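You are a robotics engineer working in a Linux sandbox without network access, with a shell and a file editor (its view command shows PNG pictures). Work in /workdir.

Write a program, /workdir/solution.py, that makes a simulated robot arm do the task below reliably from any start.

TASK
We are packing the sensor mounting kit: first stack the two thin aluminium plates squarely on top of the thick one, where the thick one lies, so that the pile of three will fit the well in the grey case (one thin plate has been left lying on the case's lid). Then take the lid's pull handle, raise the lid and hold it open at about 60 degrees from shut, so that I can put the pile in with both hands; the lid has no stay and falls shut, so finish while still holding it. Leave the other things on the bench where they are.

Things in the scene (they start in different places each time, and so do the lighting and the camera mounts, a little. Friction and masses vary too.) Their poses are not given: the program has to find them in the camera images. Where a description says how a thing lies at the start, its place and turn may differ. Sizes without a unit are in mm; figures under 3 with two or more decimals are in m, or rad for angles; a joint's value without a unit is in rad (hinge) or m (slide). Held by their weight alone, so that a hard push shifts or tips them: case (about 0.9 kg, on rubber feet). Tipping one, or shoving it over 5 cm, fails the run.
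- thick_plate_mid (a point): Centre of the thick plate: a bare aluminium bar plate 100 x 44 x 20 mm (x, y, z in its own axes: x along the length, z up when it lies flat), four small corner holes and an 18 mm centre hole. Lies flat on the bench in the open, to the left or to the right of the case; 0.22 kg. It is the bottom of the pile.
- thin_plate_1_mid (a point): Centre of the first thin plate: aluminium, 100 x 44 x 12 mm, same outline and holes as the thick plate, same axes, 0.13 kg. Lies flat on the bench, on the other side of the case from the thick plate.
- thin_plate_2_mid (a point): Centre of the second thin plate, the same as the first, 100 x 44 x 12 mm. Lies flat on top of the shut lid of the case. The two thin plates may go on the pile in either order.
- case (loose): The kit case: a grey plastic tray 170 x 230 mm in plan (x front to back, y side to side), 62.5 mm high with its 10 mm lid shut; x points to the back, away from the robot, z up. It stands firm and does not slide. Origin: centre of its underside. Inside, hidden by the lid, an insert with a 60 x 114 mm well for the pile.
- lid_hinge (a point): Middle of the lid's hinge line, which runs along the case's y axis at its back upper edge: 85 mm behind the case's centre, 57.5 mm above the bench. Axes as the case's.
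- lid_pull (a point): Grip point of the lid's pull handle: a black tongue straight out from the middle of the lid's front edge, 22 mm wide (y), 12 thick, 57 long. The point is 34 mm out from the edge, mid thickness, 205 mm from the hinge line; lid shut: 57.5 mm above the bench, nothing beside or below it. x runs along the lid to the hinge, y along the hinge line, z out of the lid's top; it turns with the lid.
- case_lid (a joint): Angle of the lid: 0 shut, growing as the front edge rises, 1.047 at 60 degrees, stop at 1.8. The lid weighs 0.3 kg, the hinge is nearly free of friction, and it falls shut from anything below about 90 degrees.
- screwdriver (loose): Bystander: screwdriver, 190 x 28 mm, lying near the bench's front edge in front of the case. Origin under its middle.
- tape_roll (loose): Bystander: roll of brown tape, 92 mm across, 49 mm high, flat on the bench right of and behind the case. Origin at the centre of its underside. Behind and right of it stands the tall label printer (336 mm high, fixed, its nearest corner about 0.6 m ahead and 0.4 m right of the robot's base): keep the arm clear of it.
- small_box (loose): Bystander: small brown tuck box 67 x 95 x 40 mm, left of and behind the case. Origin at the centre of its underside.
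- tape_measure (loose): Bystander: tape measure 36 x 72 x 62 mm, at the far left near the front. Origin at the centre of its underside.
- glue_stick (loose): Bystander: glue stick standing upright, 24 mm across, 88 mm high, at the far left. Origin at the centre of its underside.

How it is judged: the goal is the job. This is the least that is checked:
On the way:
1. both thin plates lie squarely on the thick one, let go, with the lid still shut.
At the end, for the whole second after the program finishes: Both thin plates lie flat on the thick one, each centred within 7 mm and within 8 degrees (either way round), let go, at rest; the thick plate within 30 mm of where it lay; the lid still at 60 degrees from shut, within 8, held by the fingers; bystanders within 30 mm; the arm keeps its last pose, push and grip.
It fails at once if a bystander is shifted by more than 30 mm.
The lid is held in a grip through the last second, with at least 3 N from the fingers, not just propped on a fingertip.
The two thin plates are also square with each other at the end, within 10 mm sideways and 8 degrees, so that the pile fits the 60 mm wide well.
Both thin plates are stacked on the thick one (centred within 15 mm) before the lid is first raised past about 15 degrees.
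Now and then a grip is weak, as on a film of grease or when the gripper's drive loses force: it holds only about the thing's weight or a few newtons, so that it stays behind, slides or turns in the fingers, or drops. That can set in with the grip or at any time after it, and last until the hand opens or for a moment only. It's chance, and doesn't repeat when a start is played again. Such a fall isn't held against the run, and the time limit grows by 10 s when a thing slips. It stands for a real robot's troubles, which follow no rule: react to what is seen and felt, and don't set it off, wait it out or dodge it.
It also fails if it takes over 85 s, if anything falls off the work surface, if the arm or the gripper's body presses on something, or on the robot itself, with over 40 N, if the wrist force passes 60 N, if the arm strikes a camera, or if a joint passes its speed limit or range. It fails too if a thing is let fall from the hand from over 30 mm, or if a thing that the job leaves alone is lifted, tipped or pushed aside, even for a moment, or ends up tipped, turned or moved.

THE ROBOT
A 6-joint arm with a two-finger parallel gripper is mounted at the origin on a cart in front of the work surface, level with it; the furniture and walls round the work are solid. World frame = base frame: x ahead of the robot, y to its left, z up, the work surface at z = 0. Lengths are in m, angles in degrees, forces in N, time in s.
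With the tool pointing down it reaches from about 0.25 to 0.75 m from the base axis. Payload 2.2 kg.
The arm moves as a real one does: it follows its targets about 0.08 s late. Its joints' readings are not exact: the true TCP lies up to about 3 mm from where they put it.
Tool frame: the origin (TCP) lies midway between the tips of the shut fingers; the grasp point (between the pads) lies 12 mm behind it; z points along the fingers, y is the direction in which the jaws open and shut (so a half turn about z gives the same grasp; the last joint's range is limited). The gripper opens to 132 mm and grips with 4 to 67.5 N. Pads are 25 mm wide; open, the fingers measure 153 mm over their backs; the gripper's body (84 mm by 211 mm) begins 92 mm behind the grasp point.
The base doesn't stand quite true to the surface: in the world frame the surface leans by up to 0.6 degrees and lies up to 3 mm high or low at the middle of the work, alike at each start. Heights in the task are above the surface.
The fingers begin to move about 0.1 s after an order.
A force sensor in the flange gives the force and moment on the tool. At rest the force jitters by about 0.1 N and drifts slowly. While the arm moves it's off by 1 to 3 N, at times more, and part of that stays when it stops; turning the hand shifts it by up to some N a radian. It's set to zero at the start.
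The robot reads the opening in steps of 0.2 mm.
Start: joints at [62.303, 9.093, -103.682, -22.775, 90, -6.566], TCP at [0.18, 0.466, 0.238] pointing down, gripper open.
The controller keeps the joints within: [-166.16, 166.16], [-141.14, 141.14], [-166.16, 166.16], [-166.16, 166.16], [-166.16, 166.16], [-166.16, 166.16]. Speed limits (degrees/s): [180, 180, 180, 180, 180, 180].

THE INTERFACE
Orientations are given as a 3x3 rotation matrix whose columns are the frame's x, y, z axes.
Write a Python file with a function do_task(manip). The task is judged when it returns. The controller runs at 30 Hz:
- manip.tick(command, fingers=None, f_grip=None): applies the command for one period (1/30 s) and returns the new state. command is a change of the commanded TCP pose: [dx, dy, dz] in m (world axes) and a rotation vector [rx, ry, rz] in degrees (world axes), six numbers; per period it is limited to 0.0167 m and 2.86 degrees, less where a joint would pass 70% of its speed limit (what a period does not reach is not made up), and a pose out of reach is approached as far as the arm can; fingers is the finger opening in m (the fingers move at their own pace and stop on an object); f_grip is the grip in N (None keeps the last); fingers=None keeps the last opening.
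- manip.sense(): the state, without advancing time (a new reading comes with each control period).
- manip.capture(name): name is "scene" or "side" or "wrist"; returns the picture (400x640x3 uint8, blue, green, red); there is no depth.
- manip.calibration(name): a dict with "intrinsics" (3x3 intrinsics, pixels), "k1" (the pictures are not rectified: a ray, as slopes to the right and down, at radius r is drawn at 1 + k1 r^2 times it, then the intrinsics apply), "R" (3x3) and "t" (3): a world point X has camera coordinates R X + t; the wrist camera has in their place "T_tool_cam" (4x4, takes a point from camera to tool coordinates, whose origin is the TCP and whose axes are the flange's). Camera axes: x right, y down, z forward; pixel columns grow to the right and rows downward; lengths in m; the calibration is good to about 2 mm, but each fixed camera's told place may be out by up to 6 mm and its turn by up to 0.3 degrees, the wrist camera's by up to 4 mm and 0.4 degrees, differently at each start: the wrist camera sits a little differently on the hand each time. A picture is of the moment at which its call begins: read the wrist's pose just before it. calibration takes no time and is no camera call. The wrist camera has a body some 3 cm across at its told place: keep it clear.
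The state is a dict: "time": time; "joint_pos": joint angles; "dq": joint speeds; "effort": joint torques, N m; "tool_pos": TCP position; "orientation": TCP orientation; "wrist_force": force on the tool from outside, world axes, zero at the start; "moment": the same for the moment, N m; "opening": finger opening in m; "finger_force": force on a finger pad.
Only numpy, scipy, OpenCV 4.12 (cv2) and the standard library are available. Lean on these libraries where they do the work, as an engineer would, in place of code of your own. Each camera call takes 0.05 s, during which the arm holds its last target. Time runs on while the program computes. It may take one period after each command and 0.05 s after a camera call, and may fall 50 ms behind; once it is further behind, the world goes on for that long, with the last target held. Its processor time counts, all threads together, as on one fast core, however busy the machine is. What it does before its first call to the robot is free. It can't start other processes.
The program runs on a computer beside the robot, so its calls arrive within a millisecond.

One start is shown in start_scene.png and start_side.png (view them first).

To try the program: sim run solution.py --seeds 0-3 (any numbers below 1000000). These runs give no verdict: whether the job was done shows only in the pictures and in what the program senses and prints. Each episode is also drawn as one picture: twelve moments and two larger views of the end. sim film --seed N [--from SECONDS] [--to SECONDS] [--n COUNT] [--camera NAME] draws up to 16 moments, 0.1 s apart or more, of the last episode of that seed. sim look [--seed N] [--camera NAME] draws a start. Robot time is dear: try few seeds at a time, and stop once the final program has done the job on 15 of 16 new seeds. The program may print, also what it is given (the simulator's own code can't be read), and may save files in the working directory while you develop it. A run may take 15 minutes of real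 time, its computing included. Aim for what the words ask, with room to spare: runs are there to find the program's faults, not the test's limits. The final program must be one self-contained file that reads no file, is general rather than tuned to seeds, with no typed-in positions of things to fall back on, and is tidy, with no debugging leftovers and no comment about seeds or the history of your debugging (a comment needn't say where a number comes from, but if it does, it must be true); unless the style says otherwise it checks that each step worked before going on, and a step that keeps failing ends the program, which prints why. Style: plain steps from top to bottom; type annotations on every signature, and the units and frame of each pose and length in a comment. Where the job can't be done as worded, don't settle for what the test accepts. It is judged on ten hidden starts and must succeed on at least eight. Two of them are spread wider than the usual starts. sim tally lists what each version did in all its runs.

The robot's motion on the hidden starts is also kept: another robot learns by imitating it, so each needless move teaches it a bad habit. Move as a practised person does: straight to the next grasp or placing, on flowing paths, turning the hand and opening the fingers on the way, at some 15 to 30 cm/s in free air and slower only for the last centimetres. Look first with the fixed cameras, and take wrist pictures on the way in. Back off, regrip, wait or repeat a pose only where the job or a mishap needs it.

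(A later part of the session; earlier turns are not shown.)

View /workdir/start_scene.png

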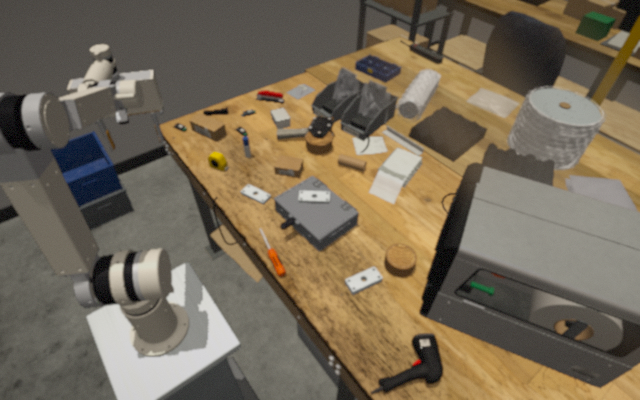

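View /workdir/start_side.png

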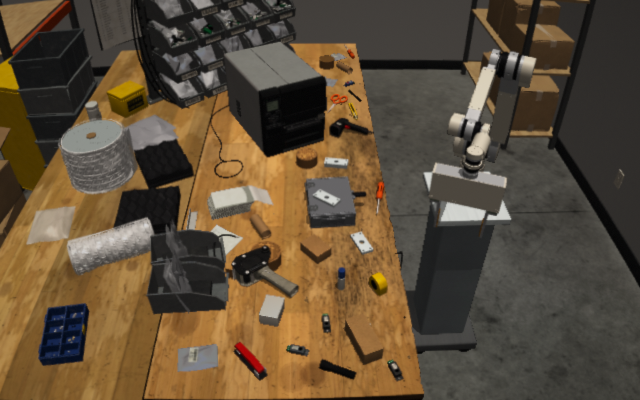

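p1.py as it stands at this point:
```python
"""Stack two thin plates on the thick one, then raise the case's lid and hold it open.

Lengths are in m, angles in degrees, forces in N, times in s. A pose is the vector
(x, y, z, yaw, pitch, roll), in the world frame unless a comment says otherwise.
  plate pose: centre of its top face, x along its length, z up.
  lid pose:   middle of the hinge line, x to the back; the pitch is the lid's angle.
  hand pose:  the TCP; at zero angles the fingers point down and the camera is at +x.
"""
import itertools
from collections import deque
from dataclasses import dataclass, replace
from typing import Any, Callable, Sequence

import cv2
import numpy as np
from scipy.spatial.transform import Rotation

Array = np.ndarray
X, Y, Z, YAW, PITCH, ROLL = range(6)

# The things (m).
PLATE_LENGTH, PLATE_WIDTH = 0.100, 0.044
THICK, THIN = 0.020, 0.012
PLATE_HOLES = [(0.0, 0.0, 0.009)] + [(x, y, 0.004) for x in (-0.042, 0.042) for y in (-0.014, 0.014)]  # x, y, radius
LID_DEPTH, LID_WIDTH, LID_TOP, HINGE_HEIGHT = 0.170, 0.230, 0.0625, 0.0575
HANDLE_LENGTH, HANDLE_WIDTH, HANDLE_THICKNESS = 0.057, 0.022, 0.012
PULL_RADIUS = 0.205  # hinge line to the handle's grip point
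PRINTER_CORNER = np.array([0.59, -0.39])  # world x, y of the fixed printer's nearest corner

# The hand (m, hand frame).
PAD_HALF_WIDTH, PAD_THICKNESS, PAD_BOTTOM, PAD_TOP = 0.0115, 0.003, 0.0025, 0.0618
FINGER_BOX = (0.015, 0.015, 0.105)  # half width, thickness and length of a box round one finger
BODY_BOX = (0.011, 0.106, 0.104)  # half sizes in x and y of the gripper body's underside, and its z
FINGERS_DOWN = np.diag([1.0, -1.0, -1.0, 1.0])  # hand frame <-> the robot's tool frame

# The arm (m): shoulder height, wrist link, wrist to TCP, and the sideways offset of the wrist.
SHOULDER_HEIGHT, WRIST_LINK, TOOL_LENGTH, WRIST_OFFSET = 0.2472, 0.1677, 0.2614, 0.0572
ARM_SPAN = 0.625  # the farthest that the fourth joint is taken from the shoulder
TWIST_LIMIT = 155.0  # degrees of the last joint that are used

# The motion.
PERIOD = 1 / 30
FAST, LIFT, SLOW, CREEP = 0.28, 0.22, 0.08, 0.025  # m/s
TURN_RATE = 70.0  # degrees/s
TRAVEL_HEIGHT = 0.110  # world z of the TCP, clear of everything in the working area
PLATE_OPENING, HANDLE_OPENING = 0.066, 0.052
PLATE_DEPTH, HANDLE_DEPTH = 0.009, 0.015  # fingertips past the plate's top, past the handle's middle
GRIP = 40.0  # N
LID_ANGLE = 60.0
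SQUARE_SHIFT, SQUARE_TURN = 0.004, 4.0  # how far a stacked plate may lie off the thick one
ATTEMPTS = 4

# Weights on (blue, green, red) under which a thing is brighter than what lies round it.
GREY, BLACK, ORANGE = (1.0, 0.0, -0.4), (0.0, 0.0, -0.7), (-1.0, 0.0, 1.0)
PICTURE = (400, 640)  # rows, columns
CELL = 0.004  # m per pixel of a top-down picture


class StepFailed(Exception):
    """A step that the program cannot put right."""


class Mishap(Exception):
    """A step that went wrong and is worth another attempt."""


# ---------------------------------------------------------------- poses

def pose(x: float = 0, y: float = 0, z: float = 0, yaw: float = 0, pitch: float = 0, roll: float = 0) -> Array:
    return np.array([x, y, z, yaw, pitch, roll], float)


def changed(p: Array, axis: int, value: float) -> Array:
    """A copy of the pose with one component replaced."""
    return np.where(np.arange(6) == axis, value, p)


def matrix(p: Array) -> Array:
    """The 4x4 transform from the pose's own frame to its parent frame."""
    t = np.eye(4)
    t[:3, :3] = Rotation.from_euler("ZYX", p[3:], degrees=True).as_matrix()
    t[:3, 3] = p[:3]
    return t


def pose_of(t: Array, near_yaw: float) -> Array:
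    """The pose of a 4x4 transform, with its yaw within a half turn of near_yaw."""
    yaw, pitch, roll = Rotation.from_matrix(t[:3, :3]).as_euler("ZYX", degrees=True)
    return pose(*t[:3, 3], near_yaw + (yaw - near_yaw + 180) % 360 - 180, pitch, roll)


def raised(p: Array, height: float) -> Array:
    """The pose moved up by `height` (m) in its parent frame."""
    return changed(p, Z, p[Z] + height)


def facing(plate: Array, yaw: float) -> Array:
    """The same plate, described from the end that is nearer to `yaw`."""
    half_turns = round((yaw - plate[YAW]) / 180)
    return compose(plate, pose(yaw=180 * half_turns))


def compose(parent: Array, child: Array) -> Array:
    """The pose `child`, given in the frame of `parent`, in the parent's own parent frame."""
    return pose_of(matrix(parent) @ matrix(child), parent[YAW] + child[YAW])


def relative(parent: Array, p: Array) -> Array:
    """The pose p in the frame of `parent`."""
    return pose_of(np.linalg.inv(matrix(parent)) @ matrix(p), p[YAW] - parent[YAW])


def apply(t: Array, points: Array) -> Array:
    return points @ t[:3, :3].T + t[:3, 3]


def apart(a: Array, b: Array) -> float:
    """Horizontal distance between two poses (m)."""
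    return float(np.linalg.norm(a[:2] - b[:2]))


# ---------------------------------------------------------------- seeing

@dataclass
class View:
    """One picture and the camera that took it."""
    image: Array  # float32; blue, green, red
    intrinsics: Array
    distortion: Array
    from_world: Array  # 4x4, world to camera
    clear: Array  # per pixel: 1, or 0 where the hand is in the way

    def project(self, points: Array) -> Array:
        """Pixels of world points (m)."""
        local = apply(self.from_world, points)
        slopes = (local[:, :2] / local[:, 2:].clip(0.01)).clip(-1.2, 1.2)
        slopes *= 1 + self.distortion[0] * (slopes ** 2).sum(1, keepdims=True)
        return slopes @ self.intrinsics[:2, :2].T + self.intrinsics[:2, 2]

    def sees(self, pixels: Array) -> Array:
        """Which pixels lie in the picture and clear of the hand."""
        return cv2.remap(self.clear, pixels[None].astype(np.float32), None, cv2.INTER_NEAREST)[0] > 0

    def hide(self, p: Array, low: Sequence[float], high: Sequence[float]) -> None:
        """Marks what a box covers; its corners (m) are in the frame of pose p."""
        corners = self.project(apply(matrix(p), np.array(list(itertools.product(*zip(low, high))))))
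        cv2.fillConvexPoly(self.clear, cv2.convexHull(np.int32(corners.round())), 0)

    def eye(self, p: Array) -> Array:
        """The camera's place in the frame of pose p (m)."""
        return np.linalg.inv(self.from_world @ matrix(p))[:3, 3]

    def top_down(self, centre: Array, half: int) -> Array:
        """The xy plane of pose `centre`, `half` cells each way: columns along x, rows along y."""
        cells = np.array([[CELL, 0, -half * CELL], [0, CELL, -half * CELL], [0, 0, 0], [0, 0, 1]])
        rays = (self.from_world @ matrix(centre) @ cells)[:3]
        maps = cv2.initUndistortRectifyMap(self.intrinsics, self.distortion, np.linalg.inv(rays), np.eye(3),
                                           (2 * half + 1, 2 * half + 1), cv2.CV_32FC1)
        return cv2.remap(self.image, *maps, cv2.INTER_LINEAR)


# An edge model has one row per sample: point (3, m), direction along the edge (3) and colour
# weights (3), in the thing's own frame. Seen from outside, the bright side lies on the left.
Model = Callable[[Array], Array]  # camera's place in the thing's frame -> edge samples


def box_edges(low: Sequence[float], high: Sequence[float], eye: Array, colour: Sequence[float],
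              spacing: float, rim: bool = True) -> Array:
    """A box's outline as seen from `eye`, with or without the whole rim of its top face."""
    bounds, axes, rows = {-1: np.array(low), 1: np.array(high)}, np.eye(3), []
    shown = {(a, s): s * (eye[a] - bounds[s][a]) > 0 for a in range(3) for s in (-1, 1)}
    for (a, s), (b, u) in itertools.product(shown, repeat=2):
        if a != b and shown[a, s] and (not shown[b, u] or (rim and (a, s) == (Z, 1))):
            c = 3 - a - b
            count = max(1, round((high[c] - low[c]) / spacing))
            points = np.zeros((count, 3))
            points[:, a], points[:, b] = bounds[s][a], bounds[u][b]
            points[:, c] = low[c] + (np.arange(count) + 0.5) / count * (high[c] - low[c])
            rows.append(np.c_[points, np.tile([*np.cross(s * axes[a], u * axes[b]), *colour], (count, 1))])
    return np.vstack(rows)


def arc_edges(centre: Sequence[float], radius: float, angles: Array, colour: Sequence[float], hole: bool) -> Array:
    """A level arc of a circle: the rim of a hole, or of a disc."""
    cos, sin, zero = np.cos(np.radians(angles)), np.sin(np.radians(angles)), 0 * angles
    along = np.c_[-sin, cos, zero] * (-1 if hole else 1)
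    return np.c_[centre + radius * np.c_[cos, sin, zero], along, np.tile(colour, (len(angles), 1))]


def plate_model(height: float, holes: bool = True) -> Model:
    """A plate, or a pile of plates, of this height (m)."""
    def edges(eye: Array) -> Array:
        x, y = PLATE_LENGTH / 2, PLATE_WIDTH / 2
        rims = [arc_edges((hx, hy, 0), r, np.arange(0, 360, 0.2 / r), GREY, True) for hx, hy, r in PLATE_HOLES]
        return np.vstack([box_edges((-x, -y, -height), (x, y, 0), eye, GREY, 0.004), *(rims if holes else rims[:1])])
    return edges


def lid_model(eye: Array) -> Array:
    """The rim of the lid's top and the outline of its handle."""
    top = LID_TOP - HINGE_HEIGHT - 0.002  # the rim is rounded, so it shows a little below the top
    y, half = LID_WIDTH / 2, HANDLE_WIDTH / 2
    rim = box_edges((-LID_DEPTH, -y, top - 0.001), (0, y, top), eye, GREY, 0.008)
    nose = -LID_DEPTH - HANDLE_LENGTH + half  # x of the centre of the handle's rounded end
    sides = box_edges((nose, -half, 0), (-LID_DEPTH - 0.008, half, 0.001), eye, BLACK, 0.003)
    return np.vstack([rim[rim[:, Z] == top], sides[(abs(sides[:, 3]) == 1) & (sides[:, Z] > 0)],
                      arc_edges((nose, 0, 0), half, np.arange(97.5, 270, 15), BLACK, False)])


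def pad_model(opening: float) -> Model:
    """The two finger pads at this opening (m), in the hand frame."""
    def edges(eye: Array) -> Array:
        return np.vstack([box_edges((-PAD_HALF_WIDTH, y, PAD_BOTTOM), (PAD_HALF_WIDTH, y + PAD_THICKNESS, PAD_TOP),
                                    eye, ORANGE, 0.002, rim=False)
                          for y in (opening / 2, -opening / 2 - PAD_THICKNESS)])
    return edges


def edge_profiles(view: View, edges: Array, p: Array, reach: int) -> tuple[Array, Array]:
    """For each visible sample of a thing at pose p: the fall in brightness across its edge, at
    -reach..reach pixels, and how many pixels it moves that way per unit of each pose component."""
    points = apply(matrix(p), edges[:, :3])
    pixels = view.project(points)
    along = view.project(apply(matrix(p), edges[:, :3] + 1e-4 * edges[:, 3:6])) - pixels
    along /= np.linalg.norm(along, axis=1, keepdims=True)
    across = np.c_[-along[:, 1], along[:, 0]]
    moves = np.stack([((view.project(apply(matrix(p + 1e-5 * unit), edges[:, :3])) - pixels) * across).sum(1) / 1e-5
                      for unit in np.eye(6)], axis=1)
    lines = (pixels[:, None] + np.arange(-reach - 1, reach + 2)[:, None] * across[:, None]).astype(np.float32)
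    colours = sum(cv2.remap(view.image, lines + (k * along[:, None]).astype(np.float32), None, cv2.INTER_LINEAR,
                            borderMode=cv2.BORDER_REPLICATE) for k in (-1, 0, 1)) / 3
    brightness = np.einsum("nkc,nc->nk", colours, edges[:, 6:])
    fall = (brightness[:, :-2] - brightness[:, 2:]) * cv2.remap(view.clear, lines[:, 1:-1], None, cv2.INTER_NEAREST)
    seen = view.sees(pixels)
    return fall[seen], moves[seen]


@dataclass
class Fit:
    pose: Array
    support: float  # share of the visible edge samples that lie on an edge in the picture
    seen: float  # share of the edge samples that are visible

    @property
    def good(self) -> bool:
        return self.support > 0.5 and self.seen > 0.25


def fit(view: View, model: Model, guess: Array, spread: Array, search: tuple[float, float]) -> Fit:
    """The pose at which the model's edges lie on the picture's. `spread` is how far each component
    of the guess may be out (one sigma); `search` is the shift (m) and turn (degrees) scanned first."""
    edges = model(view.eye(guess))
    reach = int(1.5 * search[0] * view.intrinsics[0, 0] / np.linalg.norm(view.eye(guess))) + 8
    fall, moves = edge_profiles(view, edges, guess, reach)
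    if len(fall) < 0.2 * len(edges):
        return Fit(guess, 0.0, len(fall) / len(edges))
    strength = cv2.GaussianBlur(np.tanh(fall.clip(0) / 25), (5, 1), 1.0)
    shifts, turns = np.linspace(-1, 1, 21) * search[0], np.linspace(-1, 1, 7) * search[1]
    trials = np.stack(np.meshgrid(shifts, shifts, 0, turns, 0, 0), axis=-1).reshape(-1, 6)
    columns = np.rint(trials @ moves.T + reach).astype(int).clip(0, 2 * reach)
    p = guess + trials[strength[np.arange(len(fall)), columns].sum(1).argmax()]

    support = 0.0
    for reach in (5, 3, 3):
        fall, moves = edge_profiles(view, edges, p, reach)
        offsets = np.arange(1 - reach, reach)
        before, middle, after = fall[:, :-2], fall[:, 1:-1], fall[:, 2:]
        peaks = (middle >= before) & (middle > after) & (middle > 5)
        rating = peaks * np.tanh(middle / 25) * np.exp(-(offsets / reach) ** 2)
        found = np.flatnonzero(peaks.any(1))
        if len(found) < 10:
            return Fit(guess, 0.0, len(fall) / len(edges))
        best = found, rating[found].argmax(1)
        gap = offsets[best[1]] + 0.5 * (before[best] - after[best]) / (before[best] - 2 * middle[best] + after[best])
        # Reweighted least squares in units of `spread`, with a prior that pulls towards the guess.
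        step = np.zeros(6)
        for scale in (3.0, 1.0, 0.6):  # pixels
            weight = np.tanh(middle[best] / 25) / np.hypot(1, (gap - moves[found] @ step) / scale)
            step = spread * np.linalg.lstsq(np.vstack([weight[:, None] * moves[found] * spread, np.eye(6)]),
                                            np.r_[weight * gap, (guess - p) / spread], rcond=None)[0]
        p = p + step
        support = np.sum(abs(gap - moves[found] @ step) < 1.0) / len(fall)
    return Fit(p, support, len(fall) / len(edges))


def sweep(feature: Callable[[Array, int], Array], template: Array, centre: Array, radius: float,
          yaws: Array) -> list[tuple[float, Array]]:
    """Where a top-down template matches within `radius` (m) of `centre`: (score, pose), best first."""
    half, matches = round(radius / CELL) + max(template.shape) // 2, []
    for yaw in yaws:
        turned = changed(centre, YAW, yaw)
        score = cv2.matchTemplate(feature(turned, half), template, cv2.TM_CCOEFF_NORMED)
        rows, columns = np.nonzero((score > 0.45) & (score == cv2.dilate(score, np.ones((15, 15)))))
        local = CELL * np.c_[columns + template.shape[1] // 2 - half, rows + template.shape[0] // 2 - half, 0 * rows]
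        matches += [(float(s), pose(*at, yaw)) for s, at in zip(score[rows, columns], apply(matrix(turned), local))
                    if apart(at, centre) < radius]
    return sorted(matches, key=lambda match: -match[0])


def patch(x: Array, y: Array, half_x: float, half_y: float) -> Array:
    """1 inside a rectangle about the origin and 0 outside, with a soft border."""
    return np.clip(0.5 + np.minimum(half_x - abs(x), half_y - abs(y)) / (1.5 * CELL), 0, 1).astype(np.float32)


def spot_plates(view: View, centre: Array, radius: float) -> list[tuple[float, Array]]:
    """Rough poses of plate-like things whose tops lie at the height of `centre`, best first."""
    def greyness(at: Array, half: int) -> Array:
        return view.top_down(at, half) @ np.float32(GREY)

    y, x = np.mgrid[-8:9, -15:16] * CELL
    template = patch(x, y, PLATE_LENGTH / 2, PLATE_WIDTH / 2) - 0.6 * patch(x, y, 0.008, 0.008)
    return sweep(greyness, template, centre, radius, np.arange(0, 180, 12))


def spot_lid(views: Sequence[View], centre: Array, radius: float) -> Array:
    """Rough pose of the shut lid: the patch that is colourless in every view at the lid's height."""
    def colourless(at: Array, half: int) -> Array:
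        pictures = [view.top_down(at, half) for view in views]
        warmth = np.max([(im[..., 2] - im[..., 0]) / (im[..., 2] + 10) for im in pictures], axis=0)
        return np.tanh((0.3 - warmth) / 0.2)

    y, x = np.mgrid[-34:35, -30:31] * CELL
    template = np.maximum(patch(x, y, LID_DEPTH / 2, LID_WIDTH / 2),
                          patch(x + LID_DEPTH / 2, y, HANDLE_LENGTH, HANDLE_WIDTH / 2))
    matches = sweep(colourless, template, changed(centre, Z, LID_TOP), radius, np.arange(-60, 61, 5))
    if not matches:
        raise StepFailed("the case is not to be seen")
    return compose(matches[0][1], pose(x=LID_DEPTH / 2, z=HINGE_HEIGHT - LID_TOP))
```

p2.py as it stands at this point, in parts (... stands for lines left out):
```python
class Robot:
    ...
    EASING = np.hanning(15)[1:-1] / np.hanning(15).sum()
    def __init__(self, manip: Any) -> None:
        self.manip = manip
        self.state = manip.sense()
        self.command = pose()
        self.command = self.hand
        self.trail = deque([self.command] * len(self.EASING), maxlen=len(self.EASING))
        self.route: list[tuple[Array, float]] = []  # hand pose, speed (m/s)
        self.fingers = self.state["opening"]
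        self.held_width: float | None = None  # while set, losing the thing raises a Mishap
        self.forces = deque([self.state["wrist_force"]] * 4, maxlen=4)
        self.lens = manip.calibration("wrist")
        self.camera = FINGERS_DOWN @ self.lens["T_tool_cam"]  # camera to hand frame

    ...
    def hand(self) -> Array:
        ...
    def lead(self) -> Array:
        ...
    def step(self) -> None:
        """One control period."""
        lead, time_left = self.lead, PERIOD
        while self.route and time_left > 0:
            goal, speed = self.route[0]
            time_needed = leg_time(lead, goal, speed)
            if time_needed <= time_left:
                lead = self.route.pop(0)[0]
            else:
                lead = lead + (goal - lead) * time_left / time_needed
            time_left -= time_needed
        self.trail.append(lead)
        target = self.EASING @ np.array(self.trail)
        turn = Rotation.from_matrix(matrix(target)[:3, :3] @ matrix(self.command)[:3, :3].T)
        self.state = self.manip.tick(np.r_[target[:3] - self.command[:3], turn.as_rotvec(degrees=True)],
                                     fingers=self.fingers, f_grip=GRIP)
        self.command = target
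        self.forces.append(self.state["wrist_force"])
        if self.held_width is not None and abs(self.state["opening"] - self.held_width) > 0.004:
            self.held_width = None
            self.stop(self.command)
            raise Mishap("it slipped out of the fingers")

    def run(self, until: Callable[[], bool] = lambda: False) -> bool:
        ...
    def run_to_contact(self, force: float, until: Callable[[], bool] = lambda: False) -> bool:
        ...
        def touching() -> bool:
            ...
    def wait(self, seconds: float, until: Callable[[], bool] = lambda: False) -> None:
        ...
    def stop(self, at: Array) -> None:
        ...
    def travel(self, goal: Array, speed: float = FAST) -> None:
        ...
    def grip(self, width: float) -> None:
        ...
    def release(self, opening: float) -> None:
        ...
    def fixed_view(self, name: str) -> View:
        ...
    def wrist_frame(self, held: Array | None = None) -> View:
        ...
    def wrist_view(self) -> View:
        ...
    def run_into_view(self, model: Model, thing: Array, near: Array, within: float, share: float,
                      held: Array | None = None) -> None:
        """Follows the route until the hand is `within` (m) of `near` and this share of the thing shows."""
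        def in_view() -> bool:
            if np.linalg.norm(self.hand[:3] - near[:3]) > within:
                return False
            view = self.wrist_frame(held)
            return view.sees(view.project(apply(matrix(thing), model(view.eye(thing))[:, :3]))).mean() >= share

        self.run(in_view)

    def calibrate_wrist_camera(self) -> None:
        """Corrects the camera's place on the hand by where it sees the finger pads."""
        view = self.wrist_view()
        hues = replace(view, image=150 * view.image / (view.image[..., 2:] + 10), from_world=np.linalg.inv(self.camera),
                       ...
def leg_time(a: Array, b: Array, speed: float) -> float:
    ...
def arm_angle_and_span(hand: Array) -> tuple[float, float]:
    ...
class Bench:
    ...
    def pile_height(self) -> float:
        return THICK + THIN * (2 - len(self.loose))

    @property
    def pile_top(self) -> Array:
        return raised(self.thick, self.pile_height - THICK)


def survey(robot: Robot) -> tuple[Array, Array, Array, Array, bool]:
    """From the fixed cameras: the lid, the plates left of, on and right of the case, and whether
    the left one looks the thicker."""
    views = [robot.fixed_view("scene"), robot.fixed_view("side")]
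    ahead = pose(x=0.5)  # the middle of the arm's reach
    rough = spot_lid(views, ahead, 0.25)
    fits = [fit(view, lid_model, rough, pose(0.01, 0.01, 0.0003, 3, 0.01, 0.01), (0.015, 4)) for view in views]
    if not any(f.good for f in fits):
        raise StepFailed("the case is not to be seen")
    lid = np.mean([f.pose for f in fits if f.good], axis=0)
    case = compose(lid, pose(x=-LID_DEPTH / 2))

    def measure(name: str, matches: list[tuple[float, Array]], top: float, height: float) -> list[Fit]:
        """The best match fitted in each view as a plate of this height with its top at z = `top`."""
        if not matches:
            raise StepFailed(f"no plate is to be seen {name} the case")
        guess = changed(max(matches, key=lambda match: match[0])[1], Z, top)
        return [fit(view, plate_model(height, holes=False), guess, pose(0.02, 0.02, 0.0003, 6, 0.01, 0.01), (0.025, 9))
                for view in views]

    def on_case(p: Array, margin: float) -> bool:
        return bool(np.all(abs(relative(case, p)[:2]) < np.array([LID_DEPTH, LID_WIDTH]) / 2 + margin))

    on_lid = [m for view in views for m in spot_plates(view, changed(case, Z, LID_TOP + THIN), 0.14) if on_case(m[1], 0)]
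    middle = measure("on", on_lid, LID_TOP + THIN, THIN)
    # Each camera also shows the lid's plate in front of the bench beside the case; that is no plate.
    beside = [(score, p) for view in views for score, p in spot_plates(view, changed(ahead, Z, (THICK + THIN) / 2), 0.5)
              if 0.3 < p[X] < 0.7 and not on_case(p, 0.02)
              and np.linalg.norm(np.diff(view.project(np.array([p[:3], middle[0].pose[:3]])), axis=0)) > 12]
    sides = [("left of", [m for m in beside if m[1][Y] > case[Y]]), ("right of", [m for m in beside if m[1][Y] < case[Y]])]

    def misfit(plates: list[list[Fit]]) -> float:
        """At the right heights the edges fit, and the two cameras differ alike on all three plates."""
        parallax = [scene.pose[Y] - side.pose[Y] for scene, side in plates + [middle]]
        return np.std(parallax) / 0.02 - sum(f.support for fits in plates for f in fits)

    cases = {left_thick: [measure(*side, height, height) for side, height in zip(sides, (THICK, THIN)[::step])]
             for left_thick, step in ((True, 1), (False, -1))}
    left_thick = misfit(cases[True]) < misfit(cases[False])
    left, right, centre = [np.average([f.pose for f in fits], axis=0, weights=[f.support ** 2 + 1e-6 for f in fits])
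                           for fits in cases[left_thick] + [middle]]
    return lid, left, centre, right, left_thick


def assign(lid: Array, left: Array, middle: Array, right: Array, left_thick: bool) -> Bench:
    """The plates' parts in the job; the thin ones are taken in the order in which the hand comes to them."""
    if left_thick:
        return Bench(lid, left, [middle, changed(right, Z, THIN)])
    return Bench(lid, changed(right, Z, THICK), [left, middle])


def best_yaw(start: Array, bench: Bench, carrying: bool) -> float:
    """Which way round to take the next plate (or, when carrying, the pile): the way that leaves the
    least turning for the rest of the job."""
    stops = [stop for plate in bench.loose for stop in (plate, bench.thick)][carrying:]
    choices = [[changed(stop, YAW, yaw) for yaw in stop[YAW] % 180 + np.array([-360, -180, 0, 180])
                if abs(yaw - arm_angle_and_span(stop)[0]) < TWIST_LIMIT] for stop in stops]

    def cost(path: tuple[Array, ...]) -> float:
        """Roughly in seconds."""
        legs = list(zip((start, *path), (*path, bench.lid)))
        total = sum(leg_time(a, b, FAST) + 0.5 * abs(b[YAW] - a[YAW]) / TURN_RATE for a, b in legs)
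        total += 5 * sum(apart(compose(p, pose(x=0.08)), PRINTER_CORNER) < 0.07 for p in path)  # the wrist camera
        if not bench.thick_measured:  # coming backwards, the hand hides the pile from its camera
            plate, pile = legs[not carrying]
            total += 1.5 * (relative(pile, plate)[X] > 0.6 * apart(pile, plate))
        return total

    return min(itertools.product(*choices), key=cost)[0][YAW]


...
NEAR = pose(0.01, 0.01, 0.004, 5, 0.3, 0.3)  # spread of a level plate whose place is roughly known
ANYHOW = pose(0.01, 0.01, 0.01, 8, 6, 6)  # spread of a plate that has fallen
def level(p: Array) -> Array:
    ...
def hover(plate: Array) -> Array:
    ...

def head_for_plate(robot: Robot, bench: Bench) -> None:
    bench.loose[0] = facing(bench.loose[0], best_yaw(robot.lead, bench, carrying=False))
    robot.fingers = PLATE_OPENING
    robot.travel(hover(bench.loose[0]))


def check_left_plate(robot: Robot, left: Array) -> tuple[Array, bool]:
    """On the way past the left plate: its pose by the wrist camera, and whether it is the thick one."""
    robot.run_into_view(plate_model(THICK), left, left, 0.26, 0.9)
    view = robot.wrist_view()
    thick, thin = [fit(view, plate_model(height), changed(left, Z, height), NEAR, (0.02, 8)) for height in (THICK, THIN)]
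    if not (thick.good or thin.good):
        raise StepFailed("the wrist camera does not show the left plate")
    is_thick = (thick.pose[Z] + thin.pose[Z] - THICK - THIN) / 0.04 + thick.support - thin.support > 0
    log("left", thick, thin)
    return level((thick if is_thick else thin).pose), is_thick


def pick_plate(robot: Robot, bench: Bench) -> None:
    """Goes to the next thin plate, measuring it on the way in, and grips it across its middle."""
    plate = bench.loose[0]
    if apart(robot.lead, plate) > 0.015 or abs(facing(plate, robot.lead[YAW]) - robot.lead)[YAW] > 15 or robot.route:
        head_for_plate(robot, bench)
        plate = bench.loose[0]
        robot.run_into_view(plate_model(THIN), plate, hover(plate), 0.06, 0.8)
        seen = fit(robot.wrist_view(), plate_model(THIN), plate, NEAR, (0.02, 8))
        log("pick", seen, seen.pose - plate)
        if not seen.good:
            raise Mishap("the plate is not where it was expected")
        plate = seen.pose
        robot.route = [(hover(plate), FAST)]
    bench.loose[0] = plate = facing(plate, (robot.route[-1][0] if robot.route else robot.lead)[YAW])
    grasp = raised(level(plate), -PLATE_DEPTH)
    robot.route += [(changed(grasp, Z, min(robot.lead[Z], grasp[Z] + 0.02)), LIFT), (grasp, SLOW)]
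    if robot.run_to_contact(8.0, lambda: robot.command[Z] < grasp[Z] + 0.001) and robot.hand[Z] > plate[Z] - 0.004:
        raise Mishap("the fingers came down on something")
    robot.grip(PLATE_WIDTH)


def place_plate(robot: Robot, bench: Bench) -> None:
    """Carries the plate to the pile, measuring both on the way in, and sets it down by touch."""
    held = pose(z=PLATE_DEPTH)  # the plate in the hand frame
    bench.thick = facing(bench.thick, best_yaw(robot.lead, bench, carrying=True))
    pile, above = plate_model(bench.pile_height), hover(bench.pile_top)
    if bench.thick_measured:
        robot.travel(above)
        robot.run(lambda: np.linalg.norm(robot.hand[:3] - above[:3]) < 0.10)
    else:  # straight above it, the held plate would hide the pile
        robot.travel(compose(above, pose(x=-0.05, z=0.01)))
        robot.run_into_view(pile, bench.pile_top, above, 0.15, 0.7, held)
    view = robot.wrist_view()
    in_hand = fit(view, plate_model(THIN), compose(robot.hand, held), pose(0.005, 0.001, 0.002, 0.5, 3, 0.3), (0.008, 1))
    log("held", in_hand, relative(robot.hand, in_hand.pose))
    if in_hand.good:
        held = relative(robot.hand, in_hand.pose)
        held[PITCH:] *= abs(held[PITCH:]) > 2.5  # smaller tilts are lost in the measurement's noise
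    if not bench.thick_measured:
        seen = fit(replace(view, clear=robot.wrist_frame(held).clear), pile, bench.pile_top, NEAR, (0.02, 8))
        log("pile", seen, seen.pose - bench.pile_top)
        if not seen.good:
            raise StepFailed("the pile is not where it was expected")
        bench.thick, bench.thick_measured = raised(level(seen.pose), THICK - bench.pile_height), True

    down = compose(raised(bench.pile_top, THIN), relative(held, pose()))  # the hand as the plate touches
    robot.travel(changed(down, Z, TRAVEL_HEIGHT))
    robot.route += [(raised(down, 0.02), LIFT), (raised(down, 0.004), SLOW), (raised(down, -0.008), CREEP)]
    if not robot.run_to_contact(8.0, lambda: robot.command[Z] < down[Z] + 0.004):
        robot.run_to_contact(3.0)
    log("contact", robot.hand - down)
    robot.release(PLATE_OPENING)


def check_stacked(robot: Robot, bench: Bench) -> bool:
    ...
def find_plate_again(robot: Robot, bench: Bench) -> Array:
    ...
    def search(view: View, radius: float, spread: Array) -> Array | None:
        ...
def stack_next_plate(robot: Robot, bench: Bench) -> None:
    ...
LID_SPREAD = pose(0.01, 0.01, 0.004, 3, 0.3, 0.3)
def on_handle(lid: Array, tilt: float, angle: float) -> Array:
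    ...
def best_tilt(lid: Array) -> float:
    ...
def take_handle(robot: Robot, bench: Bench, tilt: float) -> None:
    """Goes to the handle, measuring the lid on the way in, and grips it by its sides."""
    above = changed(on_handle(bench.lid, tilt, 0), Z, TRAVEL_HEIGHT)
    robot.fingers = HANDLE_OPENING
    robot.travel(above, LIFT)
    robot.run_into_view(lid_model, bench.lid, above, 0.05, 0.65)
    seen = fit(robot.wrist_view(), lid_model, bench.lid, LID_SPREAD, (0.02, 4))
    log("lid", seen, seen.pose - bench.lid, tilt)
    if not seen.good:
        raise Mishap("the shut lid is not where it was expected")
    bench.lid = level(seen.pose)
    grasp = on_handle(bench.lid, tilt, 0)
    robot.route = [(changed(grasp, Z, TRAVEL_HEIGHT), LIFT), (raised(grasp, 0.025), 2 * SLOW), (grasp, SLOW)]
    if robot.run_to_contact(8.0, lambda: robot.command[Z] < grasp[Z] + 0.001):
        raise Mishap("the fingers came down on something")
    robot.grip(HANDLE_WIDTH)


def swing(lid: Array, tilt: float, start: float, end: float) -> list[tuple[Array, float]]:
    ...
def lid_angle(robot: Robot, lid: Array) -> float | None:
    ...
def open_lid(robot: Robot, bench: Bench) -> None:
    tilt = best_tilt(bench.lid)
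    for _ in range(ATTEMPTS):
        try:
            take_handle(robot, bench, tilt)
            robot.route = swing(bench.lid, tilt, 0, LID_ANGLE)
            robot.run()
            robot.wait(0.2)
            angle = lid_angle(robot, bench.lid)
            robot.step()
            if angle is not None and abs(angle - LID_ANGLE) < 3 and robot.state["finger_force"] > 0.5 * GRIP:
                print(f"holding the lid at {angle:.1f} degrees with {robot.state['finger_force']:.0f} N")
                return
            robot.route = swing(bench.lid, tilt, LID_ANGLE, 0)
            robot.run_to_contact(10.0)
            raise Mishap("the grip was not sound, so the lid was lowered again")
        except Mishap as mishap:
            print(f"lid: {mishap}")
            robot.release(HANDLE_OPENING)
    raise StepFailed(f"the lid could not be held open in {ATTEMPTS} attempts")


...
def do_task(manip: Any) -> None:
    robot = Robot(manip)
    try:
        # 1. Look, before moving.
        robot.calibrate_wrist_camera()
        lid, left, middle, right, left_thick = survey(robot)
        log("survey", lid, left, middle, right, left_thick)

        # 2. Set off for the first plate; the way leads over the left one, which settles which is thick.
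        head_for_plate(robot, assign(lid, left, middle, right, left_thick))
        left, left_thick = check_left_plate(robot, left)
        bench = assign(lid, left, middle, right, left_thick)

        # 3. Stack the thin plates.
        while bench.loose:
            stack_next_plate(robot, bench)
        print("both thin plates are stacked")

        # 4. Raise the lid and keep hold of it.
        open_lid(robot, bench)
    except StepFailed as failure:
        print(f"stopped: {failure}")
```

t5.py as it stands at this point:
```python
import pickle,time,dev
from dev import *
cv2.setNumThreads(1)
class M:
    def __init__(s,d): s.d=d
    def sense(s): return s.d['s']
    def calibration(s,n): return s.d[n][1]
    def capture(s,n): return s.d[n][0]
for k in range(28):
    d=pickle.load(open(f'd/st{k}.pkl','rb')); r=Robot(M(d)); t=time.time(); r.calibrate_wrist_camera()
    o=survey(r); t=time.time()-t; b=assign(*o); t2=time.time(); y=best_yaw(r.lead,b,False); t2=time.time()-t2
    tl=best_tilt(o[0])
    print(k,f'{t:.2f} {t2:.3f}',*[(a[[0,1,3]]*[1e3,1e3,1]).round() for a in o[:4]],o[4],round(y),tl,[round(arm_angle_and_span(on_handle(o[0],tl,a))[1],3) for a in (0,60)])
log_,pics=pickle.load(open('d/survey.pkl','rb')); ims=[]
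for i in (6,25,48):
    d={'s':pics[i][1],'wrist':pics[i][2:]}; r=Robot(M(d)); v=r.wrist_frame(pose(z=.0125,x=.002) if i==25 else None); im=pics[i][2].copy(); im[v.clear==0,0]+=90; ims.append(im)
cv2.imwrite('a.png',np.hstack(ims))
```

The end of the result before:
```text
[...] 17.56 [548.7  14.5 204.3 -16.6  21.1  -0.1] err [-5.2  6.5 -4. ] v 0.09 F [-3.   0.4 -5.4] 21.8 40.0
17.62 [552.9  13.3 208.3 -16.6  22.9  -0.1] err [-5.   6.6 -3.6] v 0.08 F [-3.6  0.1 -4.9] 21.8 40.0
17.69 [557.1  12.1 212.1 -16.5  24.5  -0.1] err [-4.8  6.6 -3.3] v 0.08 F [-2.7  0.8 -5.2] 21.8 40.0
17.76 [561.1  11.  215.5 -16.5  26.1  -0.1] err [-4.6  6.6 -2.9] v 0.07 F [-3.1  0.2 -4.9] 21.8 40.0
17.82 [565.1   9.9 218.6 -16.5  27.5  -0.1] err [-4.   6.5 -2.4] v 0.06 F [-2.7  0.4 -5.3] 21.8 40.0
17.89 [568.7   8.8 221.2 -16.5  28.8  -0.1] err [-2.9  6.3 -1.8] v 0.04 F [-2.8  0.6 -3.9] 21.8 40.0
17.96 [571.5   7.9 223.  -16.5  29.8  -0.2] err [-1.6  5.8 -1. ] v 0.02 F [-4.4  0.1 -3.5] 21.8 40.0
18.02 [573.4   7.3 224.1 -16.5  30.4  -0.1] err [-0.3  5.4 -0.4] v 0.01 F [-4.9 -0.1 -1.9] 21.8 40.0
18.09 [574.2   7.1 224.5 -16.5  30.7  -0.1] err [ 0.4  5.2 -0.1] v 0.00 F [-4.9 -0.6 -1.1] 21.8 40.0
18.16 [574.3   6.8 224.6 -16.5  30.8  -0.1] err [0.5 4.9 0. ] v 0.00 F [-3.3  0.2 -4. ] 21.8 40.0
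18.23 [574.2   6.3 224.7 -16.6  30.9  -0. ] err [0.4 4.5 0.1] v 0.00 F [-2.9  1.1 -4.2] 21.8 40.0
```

```bash
cd /workdir; python3 - <<'E'
s=open('p1.py').read()
s=s.replace("0.28, 0.22, 0.08, 0.025","0.28, 0.22, 0.08, 0.012")
open('p1.py','w').write(s)
s=open('p2.py').read()
s=s.replace('''        self.forces = deque(''','''        self.rail: Array | None = None  # while set, the hand is kept in the xz plane of this pose
        self.trim = np.zeros(3)  # m, world; added to the command to that end, against the joints' friction
        self.forces = deque(''')
s=s.replace('''        self.state = self.manip.tick(np.r_[target[:3] - self.command[:3], turn.as_rotvec(degrees=True)],
                                     fingers=self.fingers, f_grip=GRIP)
        self.command = target
''','''        nudge = -0.06 * self.trim
        if self.rail is not None:
            nudge -= 0.25 * relative(self.rail, self.hand)[Y] * matrix(self.rail)[:3, Y]
        self.state = self.manip.tick(np.r_[target[:3] - self.command[:3] + nudge, turn.as_rotvec(degrees=True)],
                                     fingers=self.fingers, f_grip=GRIP)
        self.command, self.trim = target, self.trim + nudge
''')
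s=s.replace('''    robot.route = [(changed(grasp, Z, TRAVEL_HEIGHT), LIFT), (raised(grasp, 0.025), 2 * SLOW), (grasp, SLOW)]
    if robot.run_to_contact(8.0, lambda: robot.command[Z] < grasp[Z] + 0.001):
''','''    robot.route = [(changed(grasp, Z, TRAVEL_HEIGHT), LIFT), (raised(grasp, 0.025), 2 * SLOW), (grasp, SLOW)]
    robot.run(lambda: robot.command[Z] < TRAVEL_HEIGHT - 0.02)
    robot.rail = bench.lid
    if robot.run_to_contact(8.0, lambda: robot.command[Z] < grasp[Z] + 0.001):
''')
s=s.replace('''            print(f"lid: {mishap}")
''','''            print(f"lid: {mishap}")
            robot.rail = None
''')
s=s.replace('''def survey(robot: Robot) -> tuple[Array, Array, Array, Array, bool]:
    """From the fixed cameras: the lid, the plates left of, on and right of the case, and whether
    the left one looks the thicker."""''','''def survey(robot: Robot) -> tuple[Array, Array, Array, Array, float]:
    """From the fixed cameras: the lid, the plates left of, on and right of the case, and the evidence
    that the left one is the thick one (about 1 if it plainly is, about -1 if the right one is)."""''')
s=s.replace("    left_thick = misfit(cases[True]) < misfit(cases[False])\n","    evidence = misfit(cases[False]) - misfit(cases[True])\n")
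s=s.replace("cases[left_thick] + [middle]","cases[evidence > 0] + [middle]").replace("return lid, left, centre, right, left_thick","return lid, left, centre, right, evidence")
s=s.replace("return Bench(lid, left, [middle, changed(right, Z, THIN)])","return Bench(lid, changed(left, Z, THICK), [middle, changed(right, Z, THIN)])").replace("changed(right, Z, THICK), [left, middle])","changed(right, Z, THICK), [changed(left, Z, THIN), middle])")
a=s.index("def check_left_plate"); b=s.index("def pick_plate")
s=s[:a]+'''def left_plate_evidence(robot: Robot, left: Array) -> float:
    """Heads for the left plate, which lies on the way to the case, until the wrist camera shows it:
    the evidence that it is the thick one, from its height and from the depth of its sides."""
    left = facing(left, robot.lead[YAW])
    robot.fingers = PLATE_OPENING
    robot.travel(hover(left))
    robot.run_into_view(plate_model(THICK), left, hover(left), 0.16, 0.8)
    view = robot.wrist_view()
    thick, thin = [fit(view, plate_model(height), changed(left, Z, height), NEAR, (0.02, 8)) for height in (THICK, THIN)]
    log("left", thick, thin)
    if not (thick.good or thin.good):
        raise StepFailed("the wrist camera does not show the left plate")
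    return (thick.pose[Z] + thin.pose[Z] - THICK - THIN - 0.003) / 0.008 + 4 * (thick.support - thin.support)


'''+s[b:]
a=s.index("        lid, left, middle, right, left_thick = survey"); b=s.index("        # 3. Stack")
s=s[:a]+'''        lid, left, middle, right, left_is_thick = survey(robot)
        log("survey", lid, left, middle, right, left_is_thick)

        # 2. Tell thick from thin; in doubt, by a closer look on the way.
        if abs(left_is_thick) < 0.45:
            left_is_thick += left_plate_evidence(robot, left)
        bench = assign(lid, left, middle, right, left_is_thick > 0)

'''+s[b:]
a=s.index("    if bench.thick_measured:\n        robot.travel(above)"); b=s.index("    view = robot.wrist_view()\n    in_hand")
s=s[:a]+'''    if bench.thick_measured:
        robot.travel(above)
        robot.run(lambda: np.linalg.norm(robot.hand[:3] - above[:3]) < 0.12)
    else:
        behind = compose(above, pose(x=-0.05, z=0.01))  # from here the pile shows past the held plate
        for goal in ([behind] if hidden_on_the_way(robot.lead, above) else [above, behind]):
            robot.travel(goal)
            if robot.run_into_view(pile, bench.pile_top, above, 0.16, 0.65, held):
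                break
'''+s[b:]
s=s.replace('''                      held: Array | None = None) -> None:
        """Follows the route until the hand is `within` (m) of `near` and this share of the thing shows."""''','''                      held: Array | None = None) -> bool:
        """Follows the route until the hand is `within` (m) of `near` and this share of the thing shows;
        False if the route ends first."""''').replace("        self.run(in_view)","        return self.run(in_view)")
s=s.replace('''        if not bench.thick_measured:  # coming backwards, the hand hides the pile from its camera
            plate, pile = legs[not carrying]
            total += 1.5 * (relative(pile, plate)[X] > 0.6 * apart(pile, plate))
''','''        if not bench.thick_measured:
            total += 1.5 * hidden_on_the_way(*legs[not carrying])
''')
s=s.replace('''def best_yaw(''','''def hidden_on_the_way(start: Array, pile: Array) -> bool:
    """Does the hand come backwards to the pile, so that it hides the pile from its own camera?"""
    return relative(pile, start)[X] > 0.3 * apart(pile, start)


def best_yaw(''')
s=s.replace("(raised(down, 0.004), SLOW), (raised(down, -0.008), CREEP)]","(raised(down, 0.002), SLOW), (raised(down, -0.008), CREEP)]").replace("down[Z] + 0.004):","down[Z] + 0.003):")
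open('p2.py','w').write(s)
E
cat p1.py p2.py hook.py > dev.py; sed -i 's/b=assign(\*o)/b=assign(*o[:4],o[4]>0)/; s/o\[4\],round/round(o[4],2),round/' t5.py; OMP_NUM_THREADS=1 python3 t5.py | sed 's/.*\] \(-\?[0-9.]*\) -\?[0-9]* -[0-9]* .*/\1/' | tr '\n' ' '; sim run dev.py --seeds 1-5
```

```text
0.95 -1.11 0.48 1.2 1.08 0.64 -1.07 -1.25 -1.11 -0.89 1.08 0.5 -0.95 -1.04 -1.21 -1.08 -1.29 -0.85 -1.0 -1.11 0.59 0.64 -0.94 -0.93 0.58 0.72 -0.87 -0.89 seed 1: ran (19.51 s, 0.23 s of it while the program computed)
  peaks (forces smoothed over 0.04 s; joint_speed as a share of its limit): {'wrist_N': 6.91, 'joint_speed': 0.54}
  printed:
    0.38 survey [677.2 -36.0 57.5 -17.7 -0.0 -0.0] [534.5 344.3 12.0 152.9 0.0 0.0] [563.2 39.7 74.5 63.6 -0.0 -0.0] [498.2 -269.0 20.0 147.7 0.0 0.0] -1.1178193660013624
    1.93 pick [535.9 347.6 13.1 -27.0 0.0 -0.0] sup 1.00 seen 1.00 [1.4 3.4 1.1 0.1 0.0 -0.0]
    5.58 held [505.3 -118.4 117.6 -30.8 0.0 -0.1] sup 0.85 seen 0.85 [-0.0 0.1 6.7 0.2 0.1 0.0]
    5.58 pile [503.1 -264.8 23.5 -31.7 -0.0 -0.1] sup 0.94 seen 1.00 [4.9 4.2 3.5 0.5 -0.0 -0.1]
    6.91 contact [0.5 0.1 -0.2 -0.0 -0.2 -0.0]
    7.42 stacked [504.2 -265.3 36.0 -31.7 -0.2 0.0] sup 0.80 seen 1.00 [1.2 0.2 0.5 0.1 -0.2 0.0]
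    8.88 pick [563.5 42.8 75.6 -115.7 0.0 -0.0] sup 0.76 seen 0.80 [0.3 3.1 1.1 0.6 0.0 -0.0]
    11.12 held [522.2 -153.6 115.5 -59.7 0.7 -0.3] sup 0.87 seen 0.85 [0.5 0.0 8.0 -0.1 0.4 0.0]
    12.32 contact [0.9 0.4 -0.4 0.0 -0.2 -0.0]
    12.84 stacked [504.4 -264.7 47.3 -31.8 -0.0 -0.0] sup 0.81 seen 1.00 [1.1 0.8 -0.1 -0.0 -0.0 -0.0]
    both thin plates are stacked
    14.36 lid [679.3 -30.2 59.9 -16.9 -0.2 -0.0] sup 0.90 seen 0.75 [2.2 5.8 2.3 0.8 -0.2 -0.0] -29
    18.18 open [678.4 -28.6 61.3 -16.5 59.1 0.1] sup 0.83 seen 0.51 [-0.9 1.6 1.4 0.4 59.1 0.1]
    holding the lid at 59.0 degrees with 40 N
    saved 2
seed 2: ran (21.02 s, 0.24 s of it while the program computed)
  peaks (forces smoothed over 0.04 s; joint_speed as a share of its limit): {'wrist_N': 7.56, 'joint_speed': 0.54}
  printed:
    0.39 survey [699.1 57.4 57.5 -7.0 -0.0 0.0] [400.9 248.5 20.0 -5.1 -0.0 0.0] [597.3 92.6 74.5 165.2 0.0 -0.0] [496.0 -306.5 12.0 -3.1 -0.0 -0.0] 1.2376450422951448
    2.58 pick [593.7 80.6 76.2 -15.8 -0.0 -0.1] sup 0.73 seen 0.94 [-3.6 -12.0 1.7 -1.0 -0.0 -0.1]
    5.22 held [351.3 250.0 126.4 -5.3 0.0 -0.2] sup 0.79 seen 0.85 [-2.0 0.1 7.6 0.2 -0.2 -0.0]
    5.22 pile [396.8 239.1 21.4 -5.2 0.0 -0.0] sup 0.96 seen 0.58 [-4.1 -9.4 1.4 -0.2 0.0 -0.0]
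    6.62 contact [1.1 0.8 -1.3 0.0 -0.3 0.1]
    7.14 stacked [398.6 239.9 32.8 -5.2 -0.3 -0.0] sup 0.82 seen 1.00 [1.7 0.9 -0.6 0.0 -0.3 -0.0]
    9.39 pick [491.7 -323.7 15.5 -2.8 0.1 -0.1] sup 0.77 seen 0.87 [-4.3 -17.3 3.5 0.3 0.1 -0.1]
    13.04 held [410.9 129.7 116.7 -5.2 -0.1 -0.0] sup 0.86 seen 0.86 [-1.5 0.1 7.2 -0.0 -0.3 -0.0]
    14.28 contact [0.7 0.4 -1.2 -0.0 -0.2 0.0]
    14.79 stacked [398.1 239.8 44.6 -5.2 -0.1 -0.0] sup 0.83 seen 1.00 [1.2 0.8 -0.8 0.0 -0.1 -0.0]
    both thin plates are stacked
    15.84 lid [696.6 46.3 60.1 -6.9 -0.1 -0.1] sup 0.92 seen 0.63 [-2.5 -11.0 2.6 0.0 -0.1 -0.1] -34
    19.69 open [693.6 46.7 60.8 -7.0 59.6 0.1] sup 0.80 seen 0.55 [-3.0 0.3 0.7 -0.1 59.6 0.1]
    holding the lid at 58.9 degrees with 40 N
    saved 4
seed 3: ran (24.89 s, 0.34 s of it while the program computed)
  peaks (forces smoothed over 0.04 s; joint_speed as a share of its limit): {'wrist_N': 6.46, 'joint_speed': 0.48}
  printed:
    0.40 survey [704.1 -47.6 57.5 14.3 0.0 -0.0] [407.5 334.3 20.0 167.7 0.0 -0.0] [606.8 6.6 74.5 8.7 -0.0 0.0] [452.5 -328.8 12.0 69.9 -0.0 -0.0] 0.4271105002709712
    1.28 left [409.9 344.2 20.7 -12.3 -0.1 -0.0] sup 0.92 seen 1.00 [409.9 344.0 20.3 -12.3 -0.1 -0.1] sup 0.80 seen 1.00
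    3.03 pick [610.1 15.8 76.4 7.5 0.0 -0.1] sup 0.68 seen 0.89 [3.2 9.2 1.8 -1.2 0.0 -0.1]
    5.28 held [472.8 193.1 121.5 -3.3 0.5 -0.1] sup 0.71 seen 0.86 [-1.1 0.1 8.3 0.1 0.1 -0.0]
    5.28 pile [409.5 341.7 20.5 -12.2 -0.1 0.1] sup 0.77 seen 0.99 [2.0 7.4 0.5 0.2 -0.1 0.1]
    6.75 contact [0.3 1.5 -0.4 0.1 -0.2 0.1]
    7.27 stacked [410.3 343.4 32.3 -12.2 -0.0 -0.0] sup 0.70 seen 1.00 [0.4 1.8 -0.2 0.0 -0.0 -0.0]
    9.92 pick [456.1 -318.6 15.8 70.2 0.0 0.0] sup 0.86 seen 0.92 [3.6 10.2 3.8 0.3 0.0 0.0]
    plate: it slipped out of the fingers
    12.09   cand [450.8 -315.7 13.7 70.1 1.9 0.0] sup 0.80 seen 1.00
    12.09   cand [450.8 -315.7 13.7 70.1 1.9 -0.0] sup 0.80 seen 1.00
    12.09   cand [546.7 -267.7 13.3 70.5 0.3 -0.5] sup 0.07 seen 0.96
    12.09   cand [450.7 -315.9 11.9 53.0 2.0 0.9] sup 0.17 seen 0.91
    12.09   cand [453.8 -313.8 36.5 70.7 6.6 -1.9] sup 0.41 seen 1.00
    12.09   cand [439.6 -393.5 44.0 156.0 0.0 0.0] sup 0.00 seen 0.20
    12.09   cand [486.2 -405.8 44.0 168.0 0.0 0.0] sup 0.00 seen 0.16
    12.09   cand [434.9 -207.5 44.0 156.0 0.0 0.0] sup 0.00 seen 1.00
    12.09   cand [539.5 -403.0 75.9 159.1 -1.5 0.1] sup 0.35 seen 0.23
    12.09   cand [357.2 -267.1 73.6 87.7 -2.8 1.1] sup 0.15 seen 0.91
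    12.09   cand [457.9 -281.3 72.5 70.0 2.1 -0.0] sup 0.24 seen 0.92
    12.09   cand [463.9 -280.8 76.3 77.7 2.9 -9.4] sup 0.11 seen 1.00
    15.68 held [415.1 223.6 119.4 1.5 0.3 0.1] sup 0.79 seen 0.81 [-1.4 0.1 8.7 0.0 0.3 -0.0]
    16.94 contact [0.8 0.5 -1.1 -0.0 -0.2 0.1]
    17.46 stacked [410.8 342.5 44.3 -12.2 -0.0 0.0] sup 0.71 seen 1.00 [1.0 1.0 -0.2 -0.1 -0.0 0.0]
    both thin plates are stacked
    19.71 lid [706.3 -37.1 60.5 14.8 -0.2 -0.4] sup 0.86 seen 0.80 [2.2 10.5 3.0 0.5 -0.2 -0.4] -34
    23.56 open [702.9 -37.8 62.0 15.0 59.9 -0.2] sup 0.64 seen 0.54 [-3.3 -0.6 1.5 0.2 59.9 -0.2]
    holding the lid at 59.3 degrees with 40 N
    saved 5
seed 4: ran (18.52 s, 0.23 s of it while the program computed)
  peaks (forces smoothed over 0.04 s; joint_speed as a share of its limit): {'wrist_N': 10.9, 'joint_speed': 0.51}
  printed:
    0.38 survey [687.9 -1.8 57.5 8.8 -0.0 -0.0] [428.3 266.9 12.0 39.8 -0.0 0.0] [615.9 -64.5 74.5 52.2 -0.0 -0.0] [474.7 -284.4 20.0 -1.3 -0.0 -0.0] -1.016393138972599
    1.73 pick [431.4 265.9 12.1 40.3 0.1 -0.1] sup 0.85 seen 0.88 [3.2 -1.0 0.1 0.5 0.1 -0.1]
    5.15 held [458.8 -133.6 117.6 10.1 -0.2 -0.0] sup 0.88 seen 0.78 [-1.9 0.1 7.3 0.0 -0.2 -0.0]
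    5.15 pile [476.8 -289.5 23.2 -1.3 0.1 -0.2] sup 0.96 seen 1.00 [2.1 -5.2 3.2 -0.0 0.1 -0.2]
    6.55 contact [0.6 -0.3 -0.3 -0.0 -0.2 -0.1]
    7.07 stacked [477.8 -290.1 35.3 -1.4 -0.1 -0.0] sup 0.83 seen 1.00 [1.0 -0.5 0.2 -0.1 -0.1 -0.0]
    8.25 pick [618.8 -66.3 77.3 52.5 0.0 0.0] sup 0.85 seen 1.00 [2.9 -1.8 2.8 0.3 0.0 0.0]
    10.27 held [534.4 -193.7 114.8 20.9 -0.0 0.4] sup 0.88 seen 0.78 [-0.3 0.1 7.5 -0.0 -0.3 -0.0]
    11.43 contact [1.1 0.5 -0.2 0.1 -0.3 -0.1]
    11.95 stacked [478.4 -289.4 47.4 -1.3 -0.1 -0.0] sup 0.80 seen 1.00 [1.5 0.2 0.2 0.1 -0.1 -0.0]
    both thin plates are stacked
    13.37 lid [689.9 -4.0 59.5 9.1 -0.1 -0.1] sup 0.89 seen 0.70 [2.0 -2.2 2.0 0.3 -0.1 -0.1] -31
    17.18 open [690.3 -3.2 61.4 9.5 59.3 -0.0] sup 0.76 seen 0.52 [0.4 0.8 1.9 0.4 59.3 -0.0]
    holding the lid at 59.7 degrees with 40 N
    saved 3
seed 5: ran (19.97 s, 0.25 s of it while the program computed)
  peaks (forces smoothed over 0.04 s; joint_speed as a share of its limit): {'wrist_N': 11.76, 'joint_speed': 0.46}
  printed:
    0.40 survey [639.6 43.0 57.5 -18.8 -0.0 0.0] [401.0 242.3 20.0 142.8 -0.0 -0.0] [571.2 54.3 74.5 97.9 -0.0 -0.0] [498.7 -262.1 12.0 14.5 -0.0 0.0] 1.1115304085611108
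    2.62 pick [572.0 54.9 76.8 99.1 0.0 -0.1] sup 0.72 seen 0.83 [0.9 0.5 2.3 1.1 0.0 -0.1]
    4.53 held [485.3 145.0 114.6 120.9 -0.2 0.5] sup 0.82 seen 0.78 [-1.2 0.1 7.1 -0.1 0.1 -0.0]
    4.53 pile [401.2 242.5 22.8 142.7 -0.1 0.0] sup 0.92 seen 0.68 [0.2 0.1 2.8 -0.2 -0.1 0.0]
    5.97 contact [0.4 0.6 -2.6 -0.0 -0.1 -0.1]
    6.48 stacked [401.9 243.6 33.0 142.6 -0.1 0.0] sup 0.83 seen 0.92 [0.2 -1.3 -1.8 -0.0 -0.1 0.0]
    8.60 pick [498.9 -263.1 14.6 15.4 0.1 -0.1] sup 0.79 seen 0.81 [0.2 -1.0 2.6 0.9 0.1 -0.1]
    12.02 held [418.6 131.5 116.6 -26.8 -0.6 -0.2] sup 0.82 seen 0.77 [-1.3 0.1 7.9 -0.1 -0.8 0.0]
    13.32 contact [0.5 0.4 -2.3 0.0 -0.1 0.0]
    13.83 stacked [402.2 243.1 45.0 -37.3 -0.2 0.0] sup 0.79 seen 1.00 [0.5 1.1 -1.7 0.0 -0.2 0.0]
    both thin plates are stacked
    14.78 lid [640.9 45.3 58.9 -18.4 -0.0 -0.1] sup 0.93 seen 0.68 [1.3 2.3 1.4 0.5 -0.0 -0.1] -21
    18.63 open [641.3 46.2 60.3 -18.0 59.3 0.3] sup 0.80 seen 0.50 [0.4 0.9 1.4 0.4 59.3 0.3]
    holding the lid at 59.6 degrees with 40 N
    saved 6
seed 1 drawn, picture: /workdir/pics/film_36_1.png
seed 2 drawn, picture: /workdir/pics/film_36_2.png
seed 3 drawn, picture: /workdir/pics/film_36_3.png
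seed 4 drawn, picture: /workdir/pics/film_36_4.png
seed 5 drawn, picture: /workdir/pics/film_36_5.png
5 run
```

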